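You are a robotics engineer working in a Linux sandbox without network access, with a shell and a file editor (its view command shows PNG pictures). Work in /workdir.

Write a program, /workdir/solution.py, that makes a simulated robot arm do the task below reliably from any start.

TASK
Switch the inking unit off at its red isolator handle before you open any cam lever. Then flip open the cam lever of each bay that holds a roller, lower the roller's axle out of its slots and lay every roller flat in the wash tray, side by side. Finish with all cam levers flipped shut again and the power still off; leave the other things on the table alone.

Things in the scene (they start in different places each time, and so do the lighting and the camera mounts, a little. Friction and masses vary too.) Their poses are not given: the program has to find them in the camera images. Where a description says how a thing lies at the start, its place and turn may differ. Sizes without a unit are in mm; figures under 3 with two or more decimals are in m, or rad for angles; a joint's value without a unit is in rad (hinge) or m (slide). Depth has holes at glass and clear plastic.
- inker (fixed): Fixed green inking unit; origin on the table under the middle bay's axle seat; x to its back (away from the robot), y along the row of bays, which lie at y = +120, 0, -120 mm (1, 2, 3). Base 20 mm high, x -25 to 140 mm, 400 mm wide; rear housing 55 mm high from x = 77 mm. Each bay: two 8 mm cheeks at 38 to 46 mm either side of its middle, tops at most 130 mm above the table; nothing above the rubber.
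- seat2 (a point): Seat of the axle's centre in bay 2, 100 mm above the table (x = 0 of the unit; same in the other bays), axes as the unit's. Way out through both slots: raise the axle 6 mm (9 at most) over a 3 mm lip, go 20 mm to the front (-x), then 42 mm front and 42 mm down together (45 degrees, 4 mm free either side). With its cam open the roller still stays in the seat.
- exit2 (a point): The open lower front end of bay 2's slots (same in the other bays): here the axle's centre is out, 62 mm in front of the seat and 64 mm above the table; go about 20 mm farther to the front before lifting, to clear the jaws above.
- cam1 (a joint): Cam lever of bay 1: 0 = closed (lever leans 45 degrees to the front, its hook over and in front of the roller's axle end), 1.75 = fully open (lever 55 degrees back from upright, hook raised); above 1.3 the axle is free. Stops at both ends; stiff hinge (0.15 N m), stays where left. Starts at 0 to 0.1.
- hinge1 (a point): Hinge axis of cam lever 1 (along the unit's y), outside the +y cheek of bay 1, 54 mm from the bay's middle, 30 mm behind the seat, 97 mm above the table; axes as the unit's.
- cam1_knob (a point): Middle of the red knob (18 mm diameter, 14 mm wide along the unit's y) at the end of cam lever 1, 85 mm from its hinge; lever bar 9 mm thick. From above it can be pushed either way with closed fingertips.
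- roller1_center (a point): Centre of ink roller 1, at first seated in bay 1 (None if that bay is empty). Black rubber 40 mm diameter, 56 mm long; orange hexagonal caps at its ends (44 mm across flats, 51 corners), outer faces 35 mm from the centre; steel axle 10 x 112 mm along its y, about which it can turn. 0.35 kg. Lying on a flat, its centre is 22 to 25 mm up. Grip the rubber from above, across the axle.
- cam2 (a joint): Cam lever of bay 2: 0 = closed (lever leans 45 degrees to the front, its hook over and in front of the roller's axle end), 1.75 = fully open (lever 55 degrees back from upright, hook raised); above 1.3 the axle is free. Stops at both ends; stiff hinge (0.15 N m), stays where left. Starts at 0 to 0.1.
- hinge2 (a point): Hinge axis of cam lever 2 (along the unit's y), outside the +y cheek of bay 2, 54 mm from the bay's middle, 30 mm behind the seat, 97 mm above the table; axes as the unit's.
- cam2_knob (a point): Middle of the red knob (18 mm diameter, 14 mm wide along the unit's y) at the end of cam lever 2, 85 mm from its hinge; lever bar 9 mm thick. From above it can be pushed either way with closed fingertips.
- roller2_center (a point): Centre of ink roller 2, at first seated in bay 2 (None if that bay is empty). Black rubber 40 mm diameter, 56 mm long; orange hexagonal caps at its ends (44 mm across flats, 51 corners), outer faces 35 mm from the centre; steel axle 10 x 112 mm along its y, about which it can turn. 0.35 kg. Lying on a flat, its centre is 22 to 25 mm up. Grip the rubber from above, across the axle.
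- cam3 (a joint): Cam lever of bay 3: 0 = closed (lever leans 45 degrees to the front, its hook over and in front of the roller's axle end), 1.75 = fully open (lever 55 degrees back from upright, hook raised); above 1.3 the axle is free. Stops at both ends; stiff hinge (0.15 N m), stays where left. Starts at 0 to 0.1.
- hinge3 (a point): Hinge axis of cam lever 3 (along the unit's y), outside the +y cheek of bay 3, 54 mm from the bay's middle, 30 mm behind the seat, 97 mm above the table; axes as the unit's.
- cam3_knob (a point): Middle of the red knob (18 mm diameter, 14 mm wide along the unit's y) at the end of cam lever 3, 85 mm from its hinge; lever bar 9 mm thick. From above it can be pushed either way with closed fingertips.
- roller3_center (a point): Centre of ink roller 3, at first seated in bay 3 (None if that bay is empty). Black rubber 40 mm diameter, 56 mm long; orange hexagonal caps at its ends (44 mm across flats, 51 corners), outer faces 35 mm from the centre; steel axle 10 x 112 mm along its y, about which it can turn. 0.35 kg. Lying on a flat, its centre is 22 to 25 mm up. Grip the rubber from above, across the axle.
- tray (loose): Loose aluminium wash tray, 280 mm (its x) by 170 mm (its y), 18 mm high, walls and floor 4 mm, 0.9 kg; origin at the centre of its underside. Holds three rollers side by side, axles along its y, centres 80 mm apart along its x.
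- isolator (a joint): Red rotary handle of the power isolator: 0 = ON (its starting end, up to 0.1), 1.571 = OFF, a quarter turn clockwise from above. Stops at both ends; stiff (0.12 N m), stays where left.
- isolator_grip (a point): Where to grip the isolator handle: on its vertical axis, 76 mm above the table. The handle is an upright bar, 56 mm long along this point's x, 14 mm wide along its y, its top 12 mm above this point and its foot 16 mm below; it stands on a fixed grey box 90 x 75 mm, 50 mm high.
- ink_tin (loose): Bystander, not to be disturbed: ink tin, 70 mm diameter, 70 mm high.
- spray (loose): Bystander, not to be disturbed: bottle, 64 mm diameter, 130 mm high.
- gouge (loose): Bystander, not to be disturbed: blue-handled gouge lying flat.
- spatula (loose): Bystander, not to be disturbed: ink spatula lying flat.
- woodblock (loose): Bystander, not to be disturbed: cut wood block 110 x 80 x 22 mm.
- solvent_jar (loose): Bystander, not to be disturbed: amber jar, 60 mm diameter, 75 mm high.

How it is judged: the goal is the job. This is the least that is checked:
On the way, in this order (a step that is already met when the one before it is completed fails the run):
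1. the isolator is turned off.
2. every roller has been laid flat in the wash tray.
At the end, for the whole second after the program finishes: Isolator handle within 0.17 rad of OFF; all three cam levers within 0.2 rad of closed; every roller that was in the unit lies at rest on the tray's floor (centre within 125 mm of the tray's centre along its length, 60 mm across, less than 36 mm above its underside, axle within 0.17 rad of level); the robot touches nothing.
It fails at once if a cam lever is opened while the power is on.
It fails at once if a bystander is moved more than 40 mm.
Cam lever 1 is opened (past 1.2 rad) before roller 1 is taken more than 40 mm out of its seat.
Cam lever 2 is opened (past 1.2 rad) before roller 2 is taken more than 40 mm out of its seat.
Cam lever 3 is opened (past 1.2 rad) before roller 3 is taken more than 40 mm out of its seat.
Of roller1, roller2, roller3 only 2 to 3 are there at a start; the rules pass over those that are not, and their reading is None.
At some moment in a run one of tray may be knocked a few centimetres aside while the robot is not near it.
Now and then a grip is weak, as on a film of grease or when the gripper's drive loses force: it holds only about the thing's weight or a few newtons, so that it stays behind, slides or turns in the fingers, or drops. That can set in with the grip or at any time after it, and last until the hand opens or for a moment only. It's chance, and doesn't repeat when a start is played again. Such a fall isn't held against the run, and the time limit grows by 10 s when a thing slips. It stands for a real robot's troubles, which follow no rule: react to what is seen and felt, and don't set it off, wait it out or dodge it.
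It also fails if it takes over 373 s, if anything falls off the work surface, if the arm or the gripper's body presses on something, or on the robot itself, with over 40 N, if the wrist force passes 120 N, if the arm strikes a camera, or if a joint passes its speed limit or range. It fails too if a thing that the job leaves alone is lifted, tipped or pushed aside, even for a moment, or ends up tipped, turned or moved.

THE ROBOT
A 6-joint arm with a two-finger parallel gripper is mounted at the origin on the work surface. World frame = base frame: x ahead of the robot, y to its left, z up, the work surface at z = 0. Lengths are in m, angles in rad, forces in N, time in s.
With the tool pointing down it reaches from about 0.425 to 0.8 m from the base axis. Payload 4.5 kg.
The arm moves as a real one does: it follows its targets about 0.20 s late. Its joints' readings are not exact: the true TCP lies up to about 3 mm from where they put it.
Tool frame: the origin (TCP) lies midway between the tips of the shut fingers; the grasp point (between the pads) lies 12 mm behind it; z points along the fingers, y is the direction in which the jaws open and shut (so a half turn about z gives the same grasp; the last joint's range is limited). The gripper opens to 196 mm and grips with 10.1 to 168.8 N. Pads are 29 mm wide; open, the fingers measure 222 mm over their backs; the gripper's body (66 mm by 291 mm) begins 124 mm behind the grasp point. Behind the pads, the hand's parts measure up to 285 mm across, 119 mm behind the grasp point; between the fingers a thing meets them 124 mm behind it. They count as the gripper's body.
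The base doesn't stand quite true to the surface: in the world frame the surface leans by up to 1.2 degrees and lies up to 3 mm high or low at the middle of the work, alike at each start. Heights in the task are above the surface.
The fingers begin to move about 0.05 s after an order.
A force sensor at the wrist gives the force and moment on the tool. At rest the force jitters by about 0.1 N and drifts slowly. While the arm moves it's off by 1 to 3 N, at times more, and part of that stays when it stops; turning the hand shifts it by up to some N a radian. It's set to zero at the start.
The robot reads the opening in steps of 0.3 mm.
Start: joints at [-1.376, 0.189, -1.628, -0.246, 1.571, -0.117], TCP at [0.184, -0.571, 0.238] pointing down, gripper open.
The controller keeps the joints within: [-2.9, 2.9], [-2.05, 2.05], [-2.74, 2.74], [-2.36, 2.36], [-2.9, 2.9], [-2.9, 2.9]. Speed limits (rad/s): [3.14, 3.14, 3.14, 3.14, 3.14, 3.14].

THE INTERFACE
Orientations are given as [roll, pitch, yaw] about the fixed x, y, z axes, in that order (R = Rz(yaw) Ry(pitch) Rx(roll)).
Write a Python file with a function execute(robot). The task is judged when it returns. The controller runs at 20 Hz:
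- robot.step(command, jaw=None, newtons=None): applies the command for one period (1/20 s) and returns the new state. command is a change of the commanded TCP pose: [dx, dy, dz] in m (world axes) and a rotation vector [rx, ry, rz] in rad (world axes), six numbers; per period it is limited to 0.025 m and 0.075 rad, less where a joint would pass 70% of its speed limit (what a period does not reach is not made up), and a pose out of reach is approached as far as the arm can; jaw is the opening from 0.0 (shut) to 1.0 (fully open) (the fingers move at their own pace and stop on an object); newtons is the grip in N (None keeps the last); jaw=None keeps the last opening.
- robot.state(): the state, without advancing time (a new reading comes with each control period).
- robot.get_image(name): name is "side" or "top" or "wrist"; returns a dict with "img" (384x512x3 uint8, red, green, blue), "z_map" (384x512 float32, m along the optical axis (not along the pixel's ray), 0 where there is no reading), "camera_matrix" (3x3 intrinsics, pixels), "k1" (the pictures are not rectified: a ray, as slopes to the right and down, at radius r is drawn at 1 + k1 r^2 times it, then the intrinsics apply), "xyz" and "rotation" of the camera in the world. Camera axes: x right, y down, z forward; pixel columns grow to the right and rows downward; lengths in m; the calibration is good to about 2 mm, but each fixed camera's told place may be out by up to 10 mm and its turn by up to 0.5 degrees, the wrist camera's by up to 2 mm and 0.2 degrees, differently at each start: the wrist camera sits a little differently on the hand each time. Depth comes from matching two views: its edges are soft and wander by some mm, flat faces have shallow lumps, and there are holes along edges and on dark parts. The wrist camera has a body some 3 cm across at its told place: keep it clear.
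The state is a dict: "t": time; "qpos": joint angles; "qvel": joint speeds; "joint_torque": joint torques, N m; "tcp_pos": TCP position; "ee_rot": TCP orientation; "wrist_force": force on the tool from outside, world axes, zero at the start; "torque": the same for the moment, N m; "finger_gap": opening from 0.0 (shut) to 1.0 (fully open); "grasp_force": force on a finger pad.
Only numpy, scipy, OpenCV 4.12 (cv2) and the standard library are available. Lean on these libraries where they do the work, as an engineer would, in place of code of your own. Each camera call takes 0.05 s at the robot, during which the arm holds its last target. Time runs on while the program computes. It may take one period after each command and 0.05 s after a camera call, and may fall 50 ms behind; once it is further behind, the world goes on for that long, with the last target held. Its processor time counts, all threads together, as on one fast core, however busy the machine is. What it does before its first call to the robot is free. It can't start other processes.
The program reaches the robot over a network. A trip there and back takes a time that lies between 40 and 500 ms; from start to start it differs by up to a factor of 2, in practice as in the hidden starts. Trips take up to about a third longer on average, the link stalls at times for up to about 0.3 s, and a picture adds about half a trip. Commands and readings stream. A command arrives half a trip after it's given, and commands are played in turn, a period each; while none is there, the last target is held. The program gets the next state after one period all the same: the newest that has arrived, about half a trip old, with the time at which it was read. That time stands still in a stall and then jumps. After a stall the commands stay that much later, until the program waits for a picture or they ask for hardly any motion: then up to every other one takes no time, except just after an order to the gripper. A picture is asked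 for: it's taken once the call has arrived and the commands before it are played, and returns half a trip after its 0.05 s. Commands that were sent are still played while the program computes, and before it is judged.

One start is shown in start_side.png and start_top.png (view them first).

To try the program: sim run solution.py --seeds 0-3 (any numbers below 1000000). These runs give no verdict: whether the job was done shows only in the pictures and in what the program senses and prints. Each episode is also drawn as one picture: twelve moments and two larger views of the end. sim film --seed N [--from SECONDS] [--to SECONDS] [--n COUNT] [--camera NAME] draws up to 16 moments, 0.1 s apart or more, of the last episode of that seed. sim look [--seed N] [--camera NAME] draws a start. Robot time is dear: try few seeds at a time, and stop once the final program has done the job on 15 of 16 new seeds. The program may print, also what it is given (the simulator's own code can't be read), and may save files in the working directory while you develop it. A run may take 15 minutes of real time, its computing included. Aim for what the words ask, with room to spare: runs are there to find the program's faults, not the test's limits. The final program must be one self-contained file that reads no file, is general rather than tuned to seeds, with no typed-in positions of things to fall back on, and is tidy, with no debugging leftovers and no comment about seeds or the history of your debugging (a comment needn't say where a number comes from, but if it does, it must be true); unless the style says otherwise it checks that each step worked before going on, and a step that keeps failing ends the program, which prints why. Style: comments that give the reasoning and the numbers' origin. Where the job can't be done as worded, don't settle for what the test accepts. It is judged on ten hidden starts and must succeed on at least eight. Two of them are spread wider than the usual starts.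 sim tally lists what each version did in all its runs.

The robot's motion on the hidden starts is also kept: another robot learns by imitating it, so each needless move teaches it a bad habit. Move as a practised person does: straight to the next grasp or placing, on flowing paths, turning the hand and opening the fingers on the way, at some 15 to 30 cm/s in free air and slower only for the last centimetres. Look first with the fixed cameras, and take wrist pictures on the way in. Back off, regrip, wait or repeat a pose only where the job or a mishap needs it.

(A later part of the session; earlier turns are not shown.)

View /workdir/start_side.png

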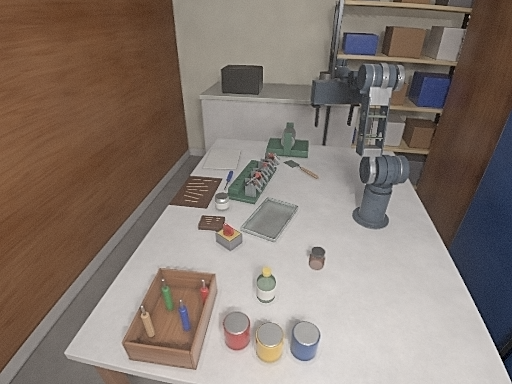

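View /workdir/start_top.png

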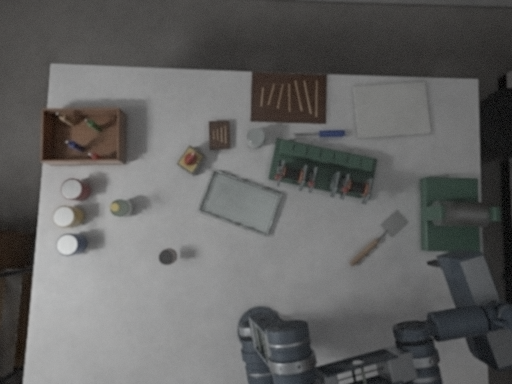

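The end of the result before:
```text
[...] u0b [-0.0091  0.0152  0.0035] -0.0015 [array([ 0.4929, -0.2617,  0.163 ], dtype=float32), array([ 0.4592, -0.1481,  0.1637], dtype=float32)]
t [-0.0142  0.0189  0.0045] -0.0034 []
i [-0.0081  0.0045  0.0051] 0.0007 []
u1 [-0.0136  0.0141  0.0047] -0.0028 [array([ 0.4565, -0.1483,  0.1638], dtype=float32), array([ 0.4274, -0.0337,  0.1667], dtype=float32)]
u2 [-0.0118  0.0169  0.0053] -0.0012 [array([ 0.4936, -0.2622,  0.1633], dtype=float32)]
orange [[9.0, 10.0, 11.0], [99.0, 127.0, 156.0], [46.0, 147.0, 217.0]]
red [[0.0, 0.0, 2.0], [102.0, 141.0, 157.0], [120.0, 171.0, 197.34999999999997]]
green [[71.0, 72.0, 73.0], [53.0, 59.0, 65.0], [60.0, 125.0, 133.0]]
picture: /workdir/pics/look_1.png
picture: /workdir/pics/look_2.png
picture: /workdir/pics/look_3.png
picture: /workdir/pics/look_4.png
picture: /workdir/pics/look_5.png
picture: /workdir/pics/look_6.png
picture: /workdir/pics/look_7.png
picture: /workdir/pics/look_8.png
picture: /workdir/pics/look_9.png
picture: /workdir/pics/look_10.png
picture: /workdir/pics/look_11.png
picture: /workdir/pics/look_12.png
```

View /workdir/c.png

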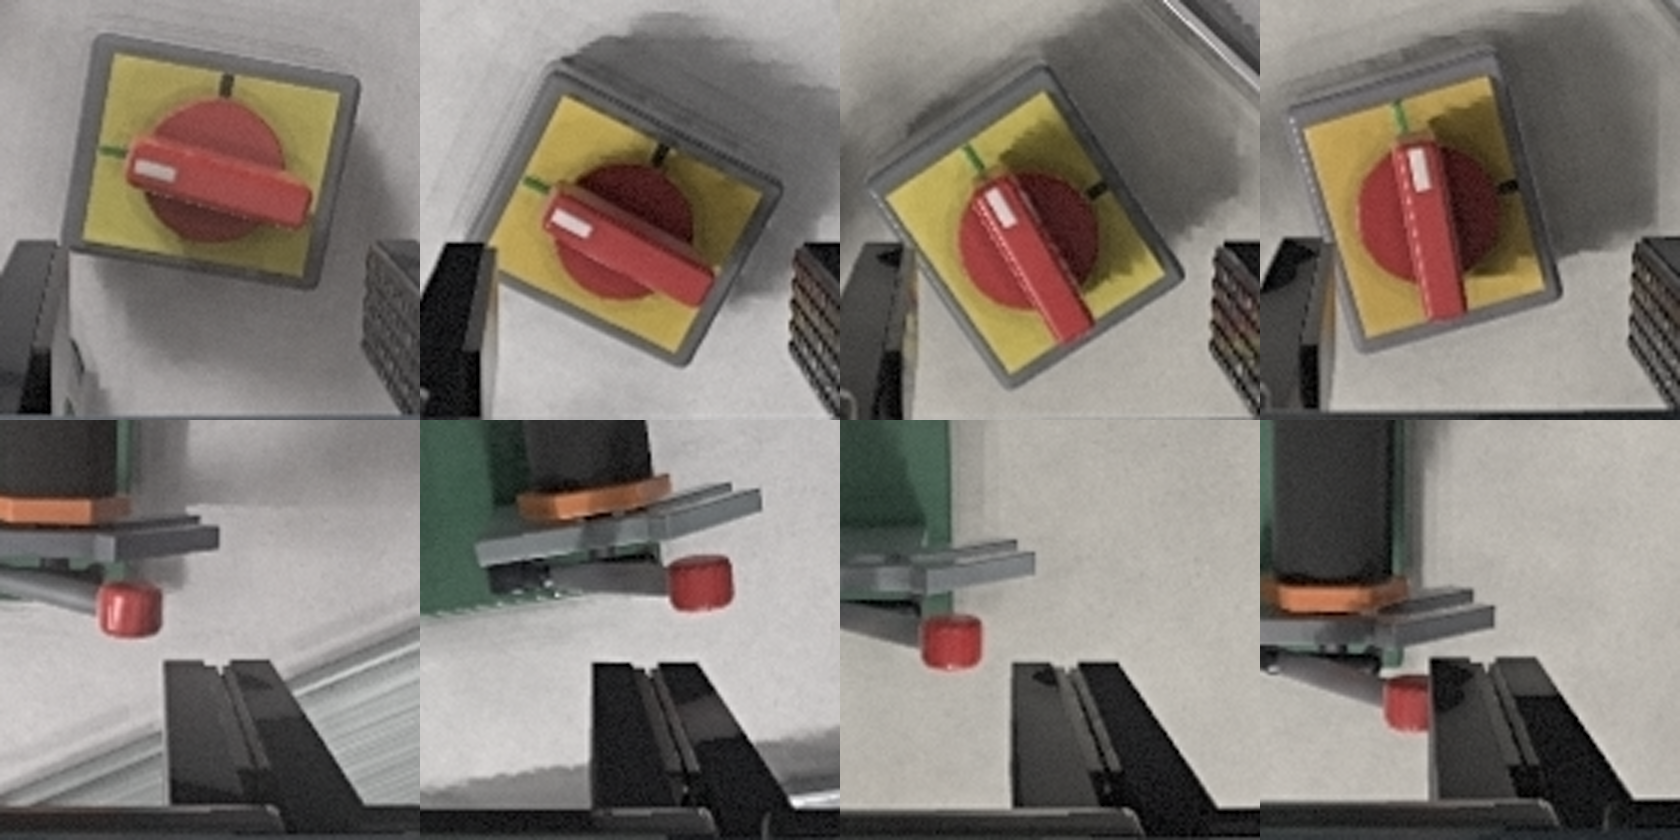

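```bash
cd /workdir; python - <<'E'
import cv2,numpy as np
I=[cv2.imread('pics/look_%d.png'%i) for i in range(1,13)];print(I[0].shape)
I=[cv2.resize(cv2.resize(a,(512,384))[50:330,70:470],None,fx=1.25,fy=1.25) for a in I]
cv2.imwrite('a.png',np.vstack([np.hstack(I[i:i+4]) for i in (0,4,8)]))
E
```

View /workdir/a.png

```text
(384, 512, 3)
```

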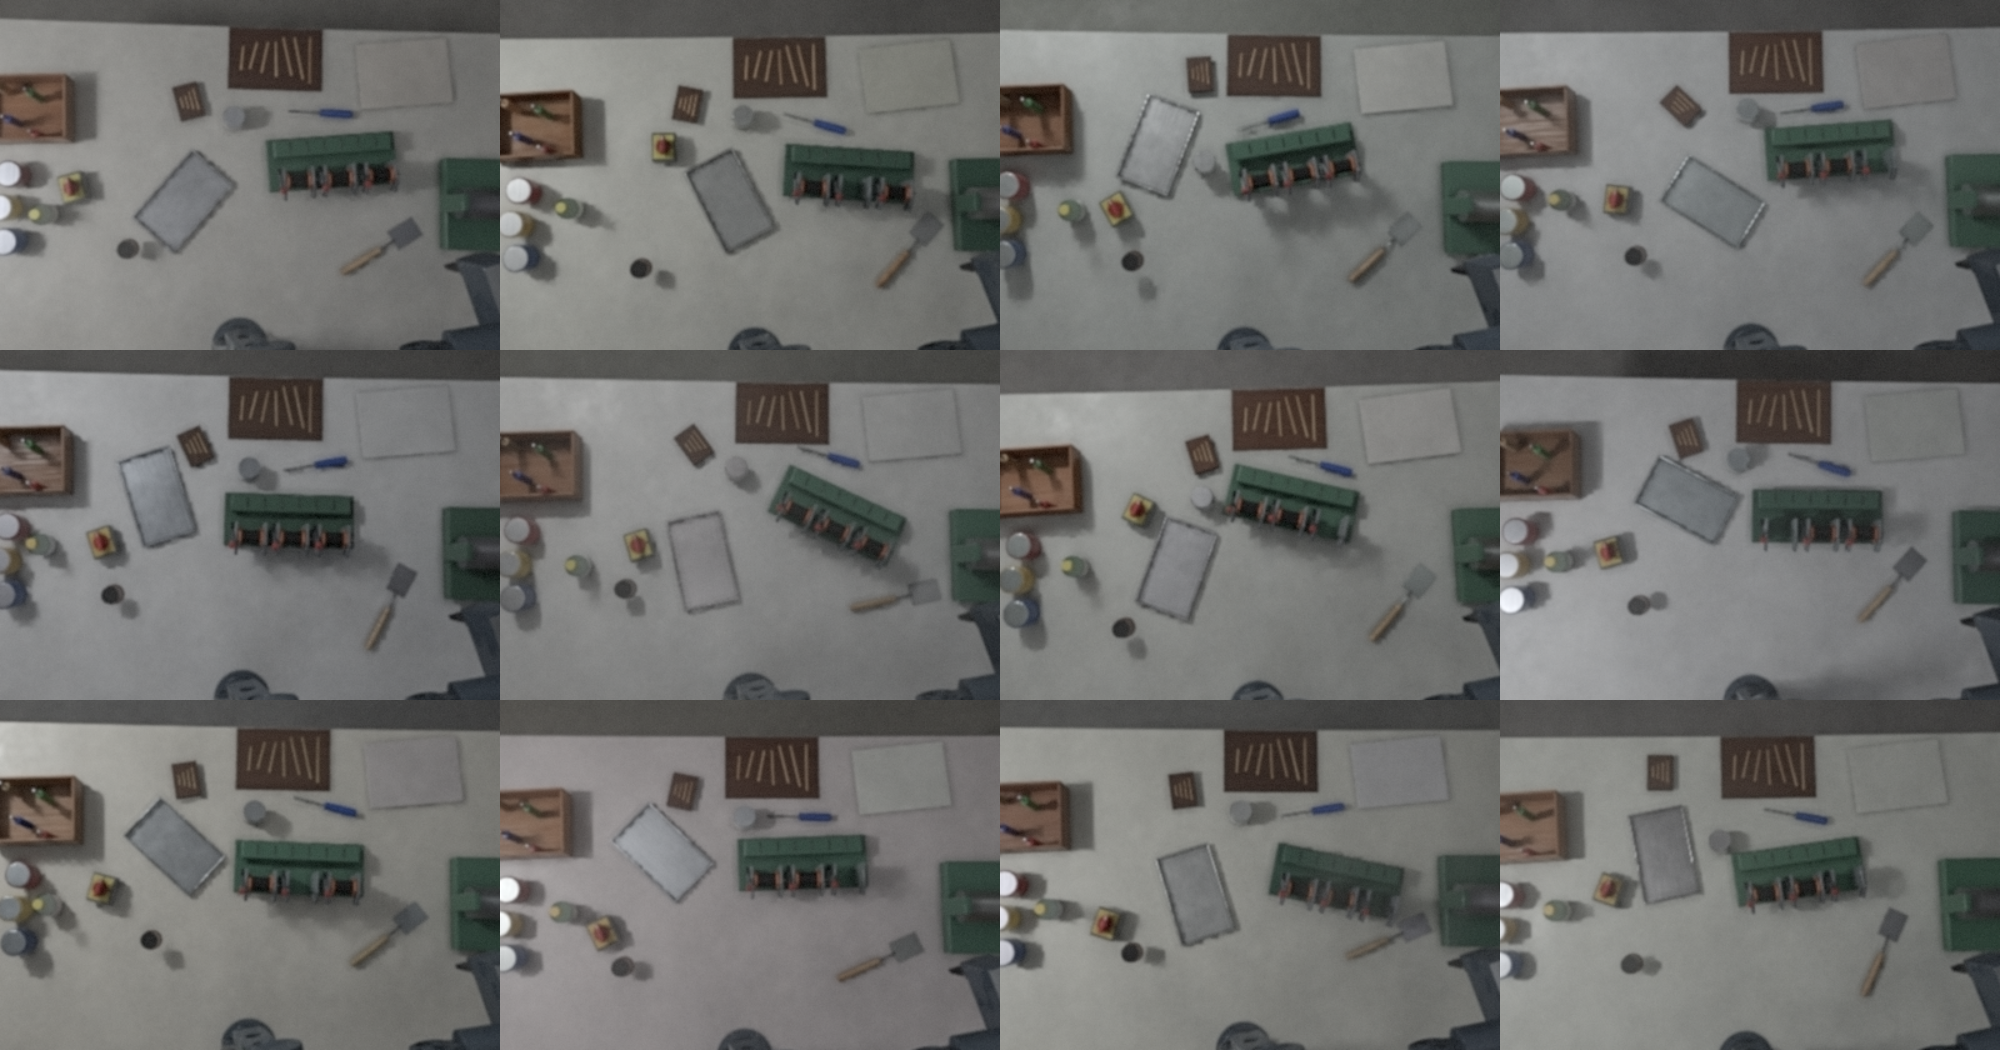

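```bash
cd /workdir; cat > part1.py <<'E'
"""Switch the inking unit off, move its rollers to the wash tray and shut its cam levers.

The top camera gives the rough layout; it may be out by about 25 mm (10 mm in place, 0.5 degrees
over 1.6 m). Everything that is touched is therefore measured again with the wrist camera on the
way in. After the isolator, each loaded bay is finished in turn (open, unload, shut): a shutting
stroke ends at the front, just where the next opening stroke begins.

Lengths are in m, angles in rad, forces in N.
"""
from collections import namedtuple
from itertools import combinations

import cv2
import numpy as np
from scipy.ndimage import maximum_filter
from scipy.spatial.transform import Rotation

cv2.setNumThreads(1)  # the processor time of all threads is charged, so more gain nothing

# Sizes from the task description, in the unit's frame where they belong to the unit.
BAY_Y = (0.120, 0.0, -0.120)
SEAT_Z = 0.100
HOUSING_X, HOUSING_Z = 0.1085, 0.055  # middle of 77 to 140 mm, and its top
HINGE = np.array([0.030, 0.054, 0.097])
LEVER, KNOB_R, BAR_R = 0.085, 0.009, 0.0045
RUBBER_R, CAP_Y = 0.020, 0.0315  # the caps lie 28 to 35 mm from the roller's centre
CAP_FLAT, CAP_CORNER = 0.022, 0.0255
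TRAY_RIM, TRAY_FLOOR = np.array([0.138, 0.083]), 0.004  # half sizes to the middle of the walls
SLOTS = (-0.080, 0.0, 0.080)
PLATE_Z, HANDLE_Z, HANDLE_TOP = 0.050, 0.076, 0.088
STROKE, FINGER, PAD_HALF = 0.196, 0.013, 0.0145  # a finger is (222 - 196) / 2 mm thick
BODY_HALF, BODY_BACK = np.array([0.033, 0.146]), 0.131  # 119 + 12 mm behind the fingertips

UP = np.array([0.0, 0.0, 1.0])


class Failure(Exception):
    """A step keeps failing, so the program ends."""


class Mishap(Exception):
    """A step went wrong in a way that a fresh look and another try may mend."""


def wrap(angle, period=np.pi):
    """The angle brought nearest to zero; grasps and bars repeat every half turn."""
    return (angle + period / 2) % period - period / 2


def nearest(angle, reference):
    return reference + wrap(angle - reference)


def heading(yaw):
    return np.array([np.cos(yaw), np.sin(yaw), 0.0])


class Frame:
    """The place and turn of something that stands on the (slightly leaning) table."""

    def __init__(self, origin, yaw, normal=UP):
        self.origin, self.yaw, self.normal = np.array(origin, float), yaw, normal
        y = np.cross(normal, heading(yaw))
        y /= np.linalg.norm(y)
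        self.R = np.column_stack([np.cross(y, normal), y, normal])

    def world(self, *local):
        return self.origin + np.array(local, float) @ self.R.T

    def local(self, points):
        return (points - self.origin) @ self.R


# ------------------------------------------------------------------------------------ seeing

Roller = namedtuple("Roller", "centre yaw slope height")  # yaw and slope are the axle's
Isolator = namedtuple("Isolator", "grip yaw")  # yaw is the handle's


class View:
    """One picture as world points, with their heights over the table plane seen in it."""

    pixel_rays = {}

    def __init__(self, shot):
        self.rgb, self.depth = shot["img"], shot["z_map"]
        self.K, self.k1 = np.asarray(shot["camera_matrix"], float), shot["k1"]
        self.eye = np.asarray(shot["xyz"], float)
        self.R = Rotation.from_euler("xyz", shot["rotation"]).as_matrix()
        lens = (self.K.tobytes(), self.k1)
        if lens not in self.pixel_rays:
            v, u = np.indices(self.depth.shape, dtype=np.float32)
            slopes = cv2.undistortPoints(np.dstack([u, v]).reshape(-1, 1, 2), self.K,
                                         np.array([self.k1, 0, 0, 0]))
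            self.pixel_rays[lens] = np.dstack([slopes.reshape(*u.shape, 2), np.ones_like(u)])
        self.rays = self.pixel_rays[lens] @ self.R.T.astype(np.float32)
        self.points = self.rays * self.depth[..., None] + self.eye.astype(np.float32)
        self.valid = self.depth > 0
        self.plane = self.fit_table()
        self.normal = np.r_[-self.plane[:2], 1.0] / np.linalg.norm(np.r_[self.plane[:2], 1.0])
        self.height = np.where(self.valid, self.above(self.points), np.nan)
        smooth = cv2.GaussianBlur(self.rgb, (3, 3), 0.7)
        self.hue, self.sat, self.val = cv2.split(cv2.cvtColor(smooth, cv2.COLOR_RGB2HSV))

    def fit_table(self):
        """z = a x + b y + c, fitted to an ever thinner band so that things on it drop out."""
        p = self.points[::5, ::5][self.valid[::5, ::5]].astype(float)
        p = p[(abs(p[:, 2]) < 0.04) & (np.hypot(p[:, 0], p[:, 1]) < 1.0)]
        if len(p) < 100:
            raise Failure("the table is not in view")
        terms = np.c_[p[:, :2], np.ones(len(p))]
        plane = np.array([0, 0, np.percentile(p[:, 2], 35)])
        for band in (0.015, 0.010, 0.006, 0.004, 0.003):
            near = abs(terms @ plane - p[:, 2]) < band
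            plane = np.linalg.lstsq(terms[near], p[near, 2], rcond=None)[0]
        return plane

    def above(self, p):
        return p[..., 2] - p[..., 0] * self.plane[0] - p[..., 1] * self.plane[1] - self.plane[2]

    def at(self, xy, height=0.0):
        """The point that lies at this height over the table."""
        z = xy[..., :2] @ self.plane[:2] + self.plane[2] + height
        return np.concatenate([xy[..., :2], z[..., None]], -1)

    def cast(self, mask, height):
        """Where the pixels' rays meet a known height: colour edges are sharper than depth's."""
        rays = self.rays[mask]
        rise = rays[:, 2] - rays[:, :2] @ self.plane[:2]
        return self.eye + rays * ((height - self.above(self.eye)) / rise)[:, None]

    def sample(self, image, points, outside=0.0):
        """The image's values at a grid of world points."""
        c = (points - self.eye) @ self.R
        xy = c[..., :2] / c[..., 2:]
        r2 = np.minimum((xy ** 2).sum(-1, keepdims=True), 2.0)  # keeps the lens model monotonic
        uv = xy * (1 + self.k1 * r2) * np.diag(self.K)[:2] + self.K[:2, 2]
        return cv2.remap(image.astype(np.float32), uv.astype(np.float32), None, cv2.INTER_LINEAR,
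                         borderValue=outside)

    def between(self, low, high):
        return (self.height > low) & (self.height < high)

    # The colour ranges (OpenCV's hue runs to 180) were read off sample pictures and widened.
    def red(self):
        return ((self.hue < 5) | (self.hue > 170)) & (self.sat > 90) & (self.val > 35)

    def orange(self):
        return (self.hue > 5) & (self.hue < 15) & (self.sat > 95) & (self.val > 55)

    def yellow(self):
        return (self.hue > 17) & (self.hue < 40) & (self.sat > 70)

    def green(self):
        return (self.hue > 52) & (self.hue < 92) & (self.sat > 35)


def grow(mask, size):
    return cv2.dilate(mask.astype(np.uint8), np.ones((size, size), np.uint8)) > 0


def blobs(mask, least):
    """Pixel indices of each connected patch of at least so many pixels."""
    count, labels, stats, _ = cv2.connectedComponentsWithStats(mask.astype(np.uint8))
    found = []
    for i in range(1, count):
        x, y, w, h, area = stats[i]
        if area >= least:
            rows, cols = np.nonzero(labels[y:y + h, x:x + w] == i)
            found.append((rows + y, cols + x))
    return found


def rectangle(points):
    """Centre, direction of the long side, length and width of the tightest rectangle."""
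    centre, (length, width), degrees = cv2.minAreaRect(points[:, :2].astype(np.float32))
    if length < width:
        length, width, degrees = width, length, degrees + 90
    return np.array(centre), np.radians(degrees), length, width


def long_axis(points):
    x, y = np.linalg.eigh(np.cov(points[:, :2].T))[1][:, 1]
    return np.arctan2(y, x)


def find_unit(view):
    """The unit, from its rear housing: the one green strip about 375 x 63 mm (as measured)."""
    strips = [view.points[b] for b in blobs(view.green() & view.between(0.040, 0.072), 400)]
    misfit = [np.hypot(*np.subtract(rectangle(p)[2:], (0.375, 0.063))) for p in strips]
    if not strips or min(misfit) > 0.06:
        raise Mishap("the inking unit is not in the top picture")
    strip = strips[int(np.argmin(misfit))]
    middle = rectangle(strip)[0]
    yaw = nearest(long_axis(strip) + np.pi / 2, np.arctan2(middle[1], middle[0]))
    return Frame(view.at(middle - HOUSING_X * heading(yaw)[:2]), yaw, view.normal)


def unit_yaw(view, unit):
    """The unit's turn from the middle line of the housing's top, slice by slice."""
    p = unit.local(view.points[view.green() & view.between(HOUSING_Z - 0.006, HOUSING_Z + 0.008)])
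    p = p[abs(p[:, 0] - HOUSING_X) < 0.07]
    line = []
    for y in np.arange(-0.16, 0.161, 0.01):
        x = p[abs(p[:, 1] - y) < 0.005, 0]
        if len(x) > 50:
            line.append((y, *np.percentile(x, [2, 98])))
    if len(line) < 12:
        return unit.yaw
    y, front, back = np.transpose(line)
    whole = abs(back - front - np.median(back - front)) < 0.003  # not cut by hand or picture edge
    if whole.sum() < 10:
        return unit.yaw
    return unit.yaw - np.arctan(np.polyfit(y[whole], (front + back)[whole] / 2, 1)[0])


def loaded_bays(view, unit):
    """Bays whose middle is not the green base, 20 mm high, but rubber (high, or no depth)."""
    x, y = np.meshgrid(np.linspace(-0.008, 0.008, 5), np.linspace(-0.012, 0.012, 7))
    patch = np.dstack([x, y, np.full_like(x, SEAT_Z + 0.01)]) @ unit.R.T
    floor = view.height < 0.06
    return [bay for bay, middle in enumerate(BAY_Y)
            if view.sample(floor, patch + unit.world(0, middle, 0)).mean() < 0.4]


def find_isolator(view):
    """The red patch at the handle's height that has most yellow plate around it."""
    plate = cv2.blur((view.yellow() & view.between(0.03, 0.08)).astype(np.float32), (21, 21))
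    reds = blobs(view.red() & view.between(0.045, 0.105), 12)
    if not reds or max(plate[b].mean() for b in reds) < 0.1:
        raise Mishap("the isolator is not in the top picture")
    handle = view.cast(max(reds, key=lambda b: plate[b].mean()), HANDLE_Z)
    return Isolator(handle.mean(0), long_axis(handle))


def measure_isolator(view, guess):
    """The handle, and the direction of its plate's long side, along which it lies when ON."""
    near = np.linalg.norm(view.points[..., :2] - guess[:2], axis=-1) < 0.085
    pale = view.sat < 60  # the white mark on the handle, and glints
    bars = blobs(near & view.between(HANDLE_TOP - 0.009, HANDLE_TOP + 0.008)
                 & grow(view.red(), 9) & (view.red() | pale), 200)
    plate = view.cast(near & view.yellow() & view.between(0.04, 0.065), PLATE_Z)
    if not bars or len(plate) < 300:
        raise Mishap("the isolator is not in the wrist picture")
    bar = view.cast(max(bars, key=lambda b: len(b[0])), HANDLE_TOP)
    centre, plate_yaw, length, width = rectangle(plate)
    return Isolator(view.at(centre, HANDLE_Z), long_axis(bar)), plate_yaw, (length, width, bar.mean(0)[:2] - centre)


def find_rollers(view):
    """Rollers in a wrist picture: two orange caps 63 mm apart with dark rubber between."""
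    caps = []
    for b in blobs(view.orange(), 40):
        seen = view.valid[b]
        if seen.sum() >= 15:
            p = view.points[b][seen]
            if 0.025 < rectangle(p)[2] < 0.075 and view.above(np.median(p, 0)) > 0.018:
                caps.append((np.median(p, 0), view.rays[b]))
    dark = view.valid & (view.val < 110) & (view.sat < 70)
    rubber = view.points[dark]
    rollers = []
    for (a, rays_a), (b, rays_b) in combinations(caps, 2):
        if abs(np.linalg.norm(b - a) - 2 * CAP_Y) > 0.012:
            continue
        middle, axle = (a + b) / 2, (b - a) / np.linalg.norm(b - a)
        skin = rubber[np.linalg.norm(rubber - middle, axis=1) < 0.03]
        # Seen along the axle, a hexagon's outline is centred on its axis however it is turned.
        # That gives the sight line to the axis; the rubber's depth gives the distance along it.
        for _ in range(2):
            sight = middle - view.eye - ((middle - view.eye) @ axle) * axle
            sight /= np.linalg.norm(sight)
            across = np.cross(axle, sight)
            p = skin - middle
            crest = (abs(p @ across) < 0.007) & (abs(p @ axle) < 0.020)
            if crest.sum() < 60 or min((p[crest] @ axle > 0.008).sum(),
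                                       (p[crest] @ axle < -0.008).sum()) < 10:
                break
            p = p[crest]
            depth = p @ sight + np.sqrt(RUBBER_R ** 2 - (p @ across) ** 2)
            slant, offset = np.polyfit(p @ axle, depth, 1)
            ends, widths = [], []
            for rays, cap, side in ((rays_a, a, -1), (rays_b, b, 1)):
                distance = (middle - view.eye) @ sight + offset + side * slant * CAP_Y
                edges = np.percentile(rays @ across / (rays @ sight), [1, 99]) * distance
                widths.append(edges[1] - edges[0])
                ends.append(view.eye + distance * sight + edges.mean() * across
                            + ((cap - view.eye) @ axle) * axle)
            middle, axle = (ends[0] + ends[1]) / 2, ends[1] - ends[0]
            axle /= np.linalg.norm(axle)
        else:
            if min(widths) > 0.038 and np.std(depth - slant * (p @ axle)) < 0.004:
                rollers.append(Roller(middle, np.arctan2(axle[1], axle[0]),
                                      np.arcsin(axle @ view.normal), view.above(middle)))
    return rollers


def find_knob(view, unit, bay):
    """The bay's knob as (lever angle, offset along the unit's y), or None if it is not seen."""
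    for b in blobs(view.red() & view.between(0.125, 0.205), 60):
        ray = view.rays[b].mean(0)
        centre = view.eye + ray * (np.median(view.depth[b]) + 0.8 * KNOB_R)  # under its skin
        x, y, z = unit.local(centre) - HINGE - (0, BAY_Y[bay], 0)
        if abs(y) < 0.04 and abs(np.hypot(x, z) - LEVER) < 0.025:
            return np.arctan2(x, z) + np.pi / 4, y
    return None


def grid(centre, half_size, cell):
    x, y = (np.arange(c - h, c + h, cell) for c, h in zip(centre, half_size))
    return np.dstack(np.meshgrid(x, y))


def match_rim(ridges, xy, yaws):
    """Slide and turn the tray's outline over a map of thin ridges; (centre, yaw, score)."""
    cell = xy[0, 1, 0] - xy[0, 0, 0]
    half = int(np.hypot(*TRAY_RIM) / cell) + 2
    corners = TRAY_RIM * [(1, 1), (1, -1), (-1, -1), (-1, 1)] / cell
    best = (None, None, -np.inf)
    for yaw in yaws:
        outline = np.zeros((2 * half + 1, 2 * half + 1), np.uint8)
        turned = corners @ Frame((0, 0, 0), yaw).R[:2, :2].T + half
        cv2.polylines(outline, [np.int32(np.round(turned * 16))], True, 255, 1, cv2.LINE_AA, 4)
        scores = cv2.matchTemplate(ridges, np.float32(outline / outline.sum()), cv2.TM_CCORR)
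        _, score, _, (col, row) = cv2.minMaxLoc(scores)
        if score > best[2]:
            best = (xy[row + half, col + half], yaw, score)
    return best


def find_tray(view):
    """The tray in the top picture, where its rim is lost in depth but shows as a thin line."""
    grey = cv2.GaussianBlur(cv2.cvtColor(view.rgb, cv2.COLOR_RGB2GRAY), (3, 3), 0.7)
    around = cv2.medianBlur(grey, 9)
    lines = np.clip(cv2.absdiff(grey, around) / (0.12 * around + 1.0), 0, 1)
    other = ((view.sat > 60) & (view.val > 45)) | (abs(view.height) > 0.035)
    lines[grow(other, 3)] = 0
    xy = grid((0.5, 0.0), (0.5, 0.9), 0.005)  # the table ahead of the robot
    ridges = view.sample(lines, view.at(xy, 0.012))
    ridges[np.linalg.norm(xy, axis=-1) > 0.98] = 0  # a tray out there would be beyond reach
    centre, yaw, score = match_rim(ridges, xy, np.radians(np.arange(0, 180, 4)))
    if score < 0.3:
        raise Mishap("the wash tray is not in the top picture")
    return Frame(view.at(centre), yaw, view.normal), score


def measure_tray(view, guess):
    """The tray in a wrist picture, from the ridge of its rim in depth, or None.

    The search spans 75 mm and 0.4 rad either way: the top camera's error plus a knock.
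    """
    height = np.float32(np.nan_to_num(view.height))
    crest = cv2.morphologyEx(cv2.medianBlur(height, 3), cv2.MORPH_TOPHAT, np.ones((15, 15)))
    rim = np.where(grow(height > 0.028, 7), 0, np.clip(crest / 0.008, 0, 1))
    centre, yaw = guess.origin[:2], guess.yaw
    for shift, turn, cell, blur in ((0.075, 0.4, 0.004, 1.0), (0.010, 0.04, 0.002, 1.0)):
        xy = grid(centre, [np.hypot(*TRAY_RIM) + shift + 3 * cell] * 2, cell)
        ridges = cv2.GaussianBlur(view.sample(rim, view.at(xy, 0.014)), (0, 0), blur)
        centre, yaw, score = match_rim(ridges, xy, yaw + np.arange(-turn, turn + 1e-6, 8 * cell))
    tray = Frame(view.at(centre), yaw, view.normal)
    # The fit is pinned down only if a long and a short wall were both seen.
    along = np.linspace(-1, 1, 40)[:, None]
    walls = np.array([np.hstack([along, side + 0 * along])[:, ::order] * TRAY_RIM
                      for order in (1, -1) for side in (1, -1)])
    seen = (view.sample(rim, view.at(walls @ tray.R[:2, :2].T + centre, 0.014)) > 0.5).mean(1)
    if min(seen[:2].max(), seen[2:].max()) < 0.35 or seen.sum() < 1.2:
        return None, seen
    p = tray.local(view.points[::2, ::2][view.between(-0.004, 0.010)[::2, ::2]])
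    floor = p[(abs(p[:, :2]) < TRAY_RIM - 0.012).all(1), 2]
    return Frame(tray.world(0, 0, np.median(floor) - TRAY_FLOOR), yaw, view.normal), seen
E
cat > t1.py <<'E'
import pickle,glob,time
from part1 import *
np.set_printoptions(suppress=True,precision=4,linewidth=170)
for f in sorted(glob.glob('data/cap*')):
    d=pickle.load(open(f,'rb'))
    for n in('top','top2'):
        t=time.time();v=View(d[n]);u=find_unit(v);i=find_isolator(v);tr,s=find_tray(v);print(u.origin,round(u.yaw,3),loaded_bays(v,u),i.grip,round(wrap(i.yaw),2),tr.origin,round(tr.yaw,2),round(s,2),round(time.time()-t,2))
for f in sorted(glob.glob('data/ex*')):
    d=pickle.load(open(f,'rb'));v=View(d['top']);u=find_unit(v);i=find_isolator(v);tr,s=find_tray(v)
    print('==',u.origin,u.yaw,i,tr.origin,tr.yaw)
    print(measure_isolator(View(d['i']),i.grip))
    for n in ('t','i'):
        t=time.time();T,s=measure_tray(View(d[n]),tr);print(n,T and (T.origin,T.yaw),s,time.time()-t)
    for n in ('u0','u0b','u1','u2'):
        t=time.time();w=View(d[n]);t1=time.time();R=find_rollers(w);print(n,round(unit_yaw(w,u),4),[np.round(find_knob(w,u,b) or 0,3) for b in range(3)],round(t1-t,3),round(time.time()-t1,3))
        for r in R:print('    ',u.local(r.centre),np.round([wrap(r.yaw+np.pi/2),r.slope,r.height],4))
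E
OMP_NUM_THREADS=1 python t1.py
```

```text
[ 0.4936 -0.0588 -0.0022] 0.092 [0, 1, 2] [0.415  0.5124 0.0853] 0.91 [0.385 0.265 0.005] 0.49 0.76 0.15
[ 0.4922 -0.0568 -0.0022] 0.091 [0, 1, 2] [0.4148 0.5119 0.0855] 0.69 [0.385  0.265  0.0052] 0.49 0.76 0.12
[ 0.4856 -0.3027  0.0043] -0.191 [1, 2] [0.4095 0.474  0.0909] -0.12 [0.505  0.26   0.0112] 1.88 0.78 0.12
[ 0.4866 -0.3011  0.0037] -0.2 [1, 2] [0.4101 0.4738 0.091 ] -0.48 [0.505  0.26   0.0111] 1.88 0.78 0.11
[ 0.4955 -0.2044 -0.0004] 0.296 [0, 1, 2] [0.4199 0.3989 0.0797] 0.02 [0.555  0.225  0.0013] 0.21 0.83 0.12
[ 0.4956 -0.2059 -0.0006] 0.292 [0, 1, 2] [0.4198 0.3988 0.0796] -0.58 [0.555  0.225  0.0011] 0.21 0.84 0.11
[ 0.5061 -0.1876  0.0082] -0.064 [0, 1] [0.5246 0.399  0.0913] 0.87 [0.53   0.19   0.0128] 3.07 0.66 0.11
[ 0.5053 -0.1871  0.0082] -0.054 [0, 1] [0.5248 0.3986 0.0917] 0.84 [0.53  0.19  0.013] 3.07 0.66 0.11
[ 0.4527 -0.3029 -0.0099] -0.081 [1, 2] [0.4101 0.464  0.0751] -0.67 [ 0.625   0.32   -0.0053] 0.84 0.74 0.12
[ 0.4529 -0.3008 -0.01  ] -0.082 [1, 2] [0.4102 0.4638 0.0753] -1.29 [ 0.625   0.32   -0.0051] 0.84 0.74 0.12
[ 0.5518 -0.2697 -0.0014] -0.035 [0, 1, 2] [0.5359 0.3581 0.0819] 0.48 [0.61   0.15   0.0029] 0.07 0.7 0.11
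[ 0.5518 -0.2676 -0.0018] -0.037 [0, 1, 2] [0.5358 0.3576 0.0819] 0.59 [0.61   0.15   0.0026] 0.07 0.7 0.07
== [ 0.4936 -0.0588 -0.0022] 0.09168693297392111 Isolator(grip=array([0.415 , 0.5124, 0.0853]), yaw=np.float64(0.9123966073224179)) [0.385 0.265 0.005] 0.4886921905584123
(Isolator(grip=array([0.42  , 0.5033, 0.0829]), yaw=np.float64(-2.3565871701948384)), np.float64(0.9028442332602152), (0.07566089928150177, 0.06353922933340073, array([ 0.0023, -0.0012])))
t (array([0.4019, 0.2559, 0.0043]), np.float64(0.5126921905584126)) [0.8   0.925 0.775 1.   ] 0.07229351997375488
i (array([0.3959, 0.2539, 0.0042]), np.float64(0.5126921905584126)) [0.775 0.    0.575 0.   ] 0.0744624137878418
u0 0.0829 [np.int64(0), array([ 0.177, -0.014]), array([ 0.139, -0.015])] 0.013 0.046
     [ 0.0149 -0.0144  0.1007] [0.0864 0.0048 0.0981]
     [0.0153 0.1044 0.1004] [0.0616 0.0321 0.099 ]
u0b 0.086 [np.int64(0), array([ 0.175, -0.014]), array([ 0.132, -0.014])] 0.007 0.045
     [ 0.0147 -0.0146  0.1004] [ 0.0777 -0.0081  0.0979]
     [0.0154 0.105  0.1   ] [0.0642 0.0141 0.0986]
u1 0.0889 [array([ 0.183, -0.015]), array([ 0.155, -0.016]), np.int64(0)] 0.023 0.034
u2 0.0892 [np.int64(0), array([ 0.193, -0.014]), array([ 0.143, -0.015])] 0.012 0.033
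     [ 0.0138 -0.1339  0.101 ] [0.0766 0.0142 0.098 ]
     [ 0.015  -0.0149  0.1006] [0.0898 0.0018 0.0985]
== [ 0.5061 -0.1876  0.0082] -0.06399672028213199 Isolator(grip=array([0.5246, 0.399 , 0.0913]), yaw=np.float64(0.8745336276226706)) [0.53   0.19   0.0128] 3.07177948351002
(Isolator(grip=array([0.5126, 0.4014, 0.0815]), yaw=np.float64(-2.5625916229658783)), np.float64(0.6090389089014663), (0.07596300542354584, 0.06428102403879166, array([ 0.0022, -0.0009])))
t (array([0.5229, 0.1989, 0.0028]), np.float64(3.0637794835100203)) [1.    0.675 0.45  1.   ] 0.0661003589630127
i (array([0.5229, 0.1969, 0.0026]), np.float64(3.0637794835100203)) [0.125 0.975 0.675 0.   ] 0.06774544715881348
u0 -0.0749 [np.int64(0), array([-0.069,  0.005]), array([-0.073,  0.005])] 0.01 0.03
     [-0.0014  0.0047  0.0888] [-0.0747  0.      0.0979]
     [-0.0004  0.1233  0.0892] [-0.0836 -0.0194  0.0977]
u0b -0.0767 [np.int64(0), array([-0.073,  0.005]), array([-0.065,  0.004])] 0.012 0.034
     [-0.0014  0.0045  0.0887] [-0.0776 -0.0078  0.0978]
     [-0.0008  0.1235  0.0892] [-0.084  -0.0166  0.0976]
u1 -0.0734 [array([-0.029,  0.004]), array([-0.101,  0.004]), np.int64(0)] 0.016 0.026
     [-0.0027  0.1238  0.0887] [-0.1116 -0.0111  0.0987]
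u2 -0.0811 [np.int64(0), np.int64(0), array([-0.068,  0.004])] 0.014 0.027
     [-0.0007  0.0043  0.0886] [-0.0817  0.0117  0.0985]
== [ 0.4856 -0.3027  0.0043] -0.19112345764818667 Isolator(grip=array([0.4095, 0.474 , 0.0909]), yaw=np.float64(3.0196000045391234)) [0.505  0.26   0.0112] 1.8849555921538759
(Isolator(grip=array([0.3968, 0.4778, 0.0812]), yaw=np.float64(-3.126093990703514)), np.float64(0.09914616675466585), (0.07683634757995605, 0.06533709168434143, array([ 0.0018, -0.0007])))
t (array([0.4959, 0.2709, 0.0021]), np.float64(1.9089555921538763)) [0.625 0.625 0.    1.   ] 0.07209229469299316
i (array([0.4919, 0.2689, 0.0017]), np.float64(1.9249555921538763)) [0.725 0.35  1.    0.   ] 0.06749534606933594
u0 -0.1948 [np.int64(0), array([ 0.049, -0.001]), array([ 0.029, -0.002])] 0.011 0.026
     [ 0.0039 -0.0008  0.0904] [-0.2286  0.0031  0.0995]
u0b -0.1903 [np.int64(0), array([ 0.045, -0.   ]), array([ 0.029, -0.002])] 0.012 0.026
     [ 0.0035 -0.0011  0.0903] [-0.2354 -0.0186  0.0994]
u1 -0.1994 [array([-0.028, -0.002]), array([ 0.021, -0.003]), np.int64(0)] 0.009 0.015
u2 -0.1971 [np.int64(0), array([ 0.056, -0.003]), array([ 0.043, -0.001])] 0.014 0.03
     [ 0.0027 -0.1213  0.0903] [-0.2144 -0.0142  0.0995]
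     [ 0.0036 -0.0009  0.0906] [-0.2128 -0.0132  0.0996]
== [ 0.4955 -0.2044 -0.0004] 0.29572686833455314 Isolator(grip=array([0.4199, 0.3989, 0.0797]), yaw=np.float64(-3.1210438987191025)) [0.555  0.225  0.0013] 0.20943951023931956
(Isolator(grip=array([0.4166, 0.4091, 0.0795]), yaw=np.float64(2.8438387200547655)), np.float64(2.915613181926373), (0.07683287560939789, 0.06529562920331955, array([ 0.0013, -0.0003])))
t (array([ 0.5559,  0.2459, -0.0002]), np.float64(0.24943951023931993)) [0.3   1.    1.    0.925] 0.0808725357055664
i (array([ 0.5539,  0.2439, -0.0002]), np.float64(0.24943951023931993)) [0.75  0.225 0.    1.   ] 0.08468866348266602
u0 0.2736 [np.int64(0), array([0.055, 0.014]), array([0.048, 0.012])] 0.013 0.033
     [ 0.0037 -0.1074  0.0943] [ 0.2372 -0.0185  0.0992]
     [0.0074 0.0136 0.0954] [ 0.2719 -0.0113  0.0992]
u0b 0.2697 [np.int64(0), array([0.068, 0.014]), array([0.056, 0.013])] 0.012 0.032
     [ 0.0037 -0.1068  0.0941] [ 0.2468 -0.0023  0.0989]
     [0.0071 0.0139 0.0954] [ 0.2644 -0.0097  0.0991]
u1 0.2775 [array([0.131, 0.013]), array([0.053, 0.012]), np.int64(0)] 0.011 0.026
     [0.0065 0.1331 0.0968] [0.2726 0.0028 0.1001]
u2 0.2739 [np.int64(0), np.int64(0), array([0.062, 0.013])] 0.014 0.037
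     [ 0.0046 -0.1068  0.0944] [0.2379 0.0016 0.0993]
     [0.0079 0.0138 0.0954] [0.2803 0.0025 0.0992]
```

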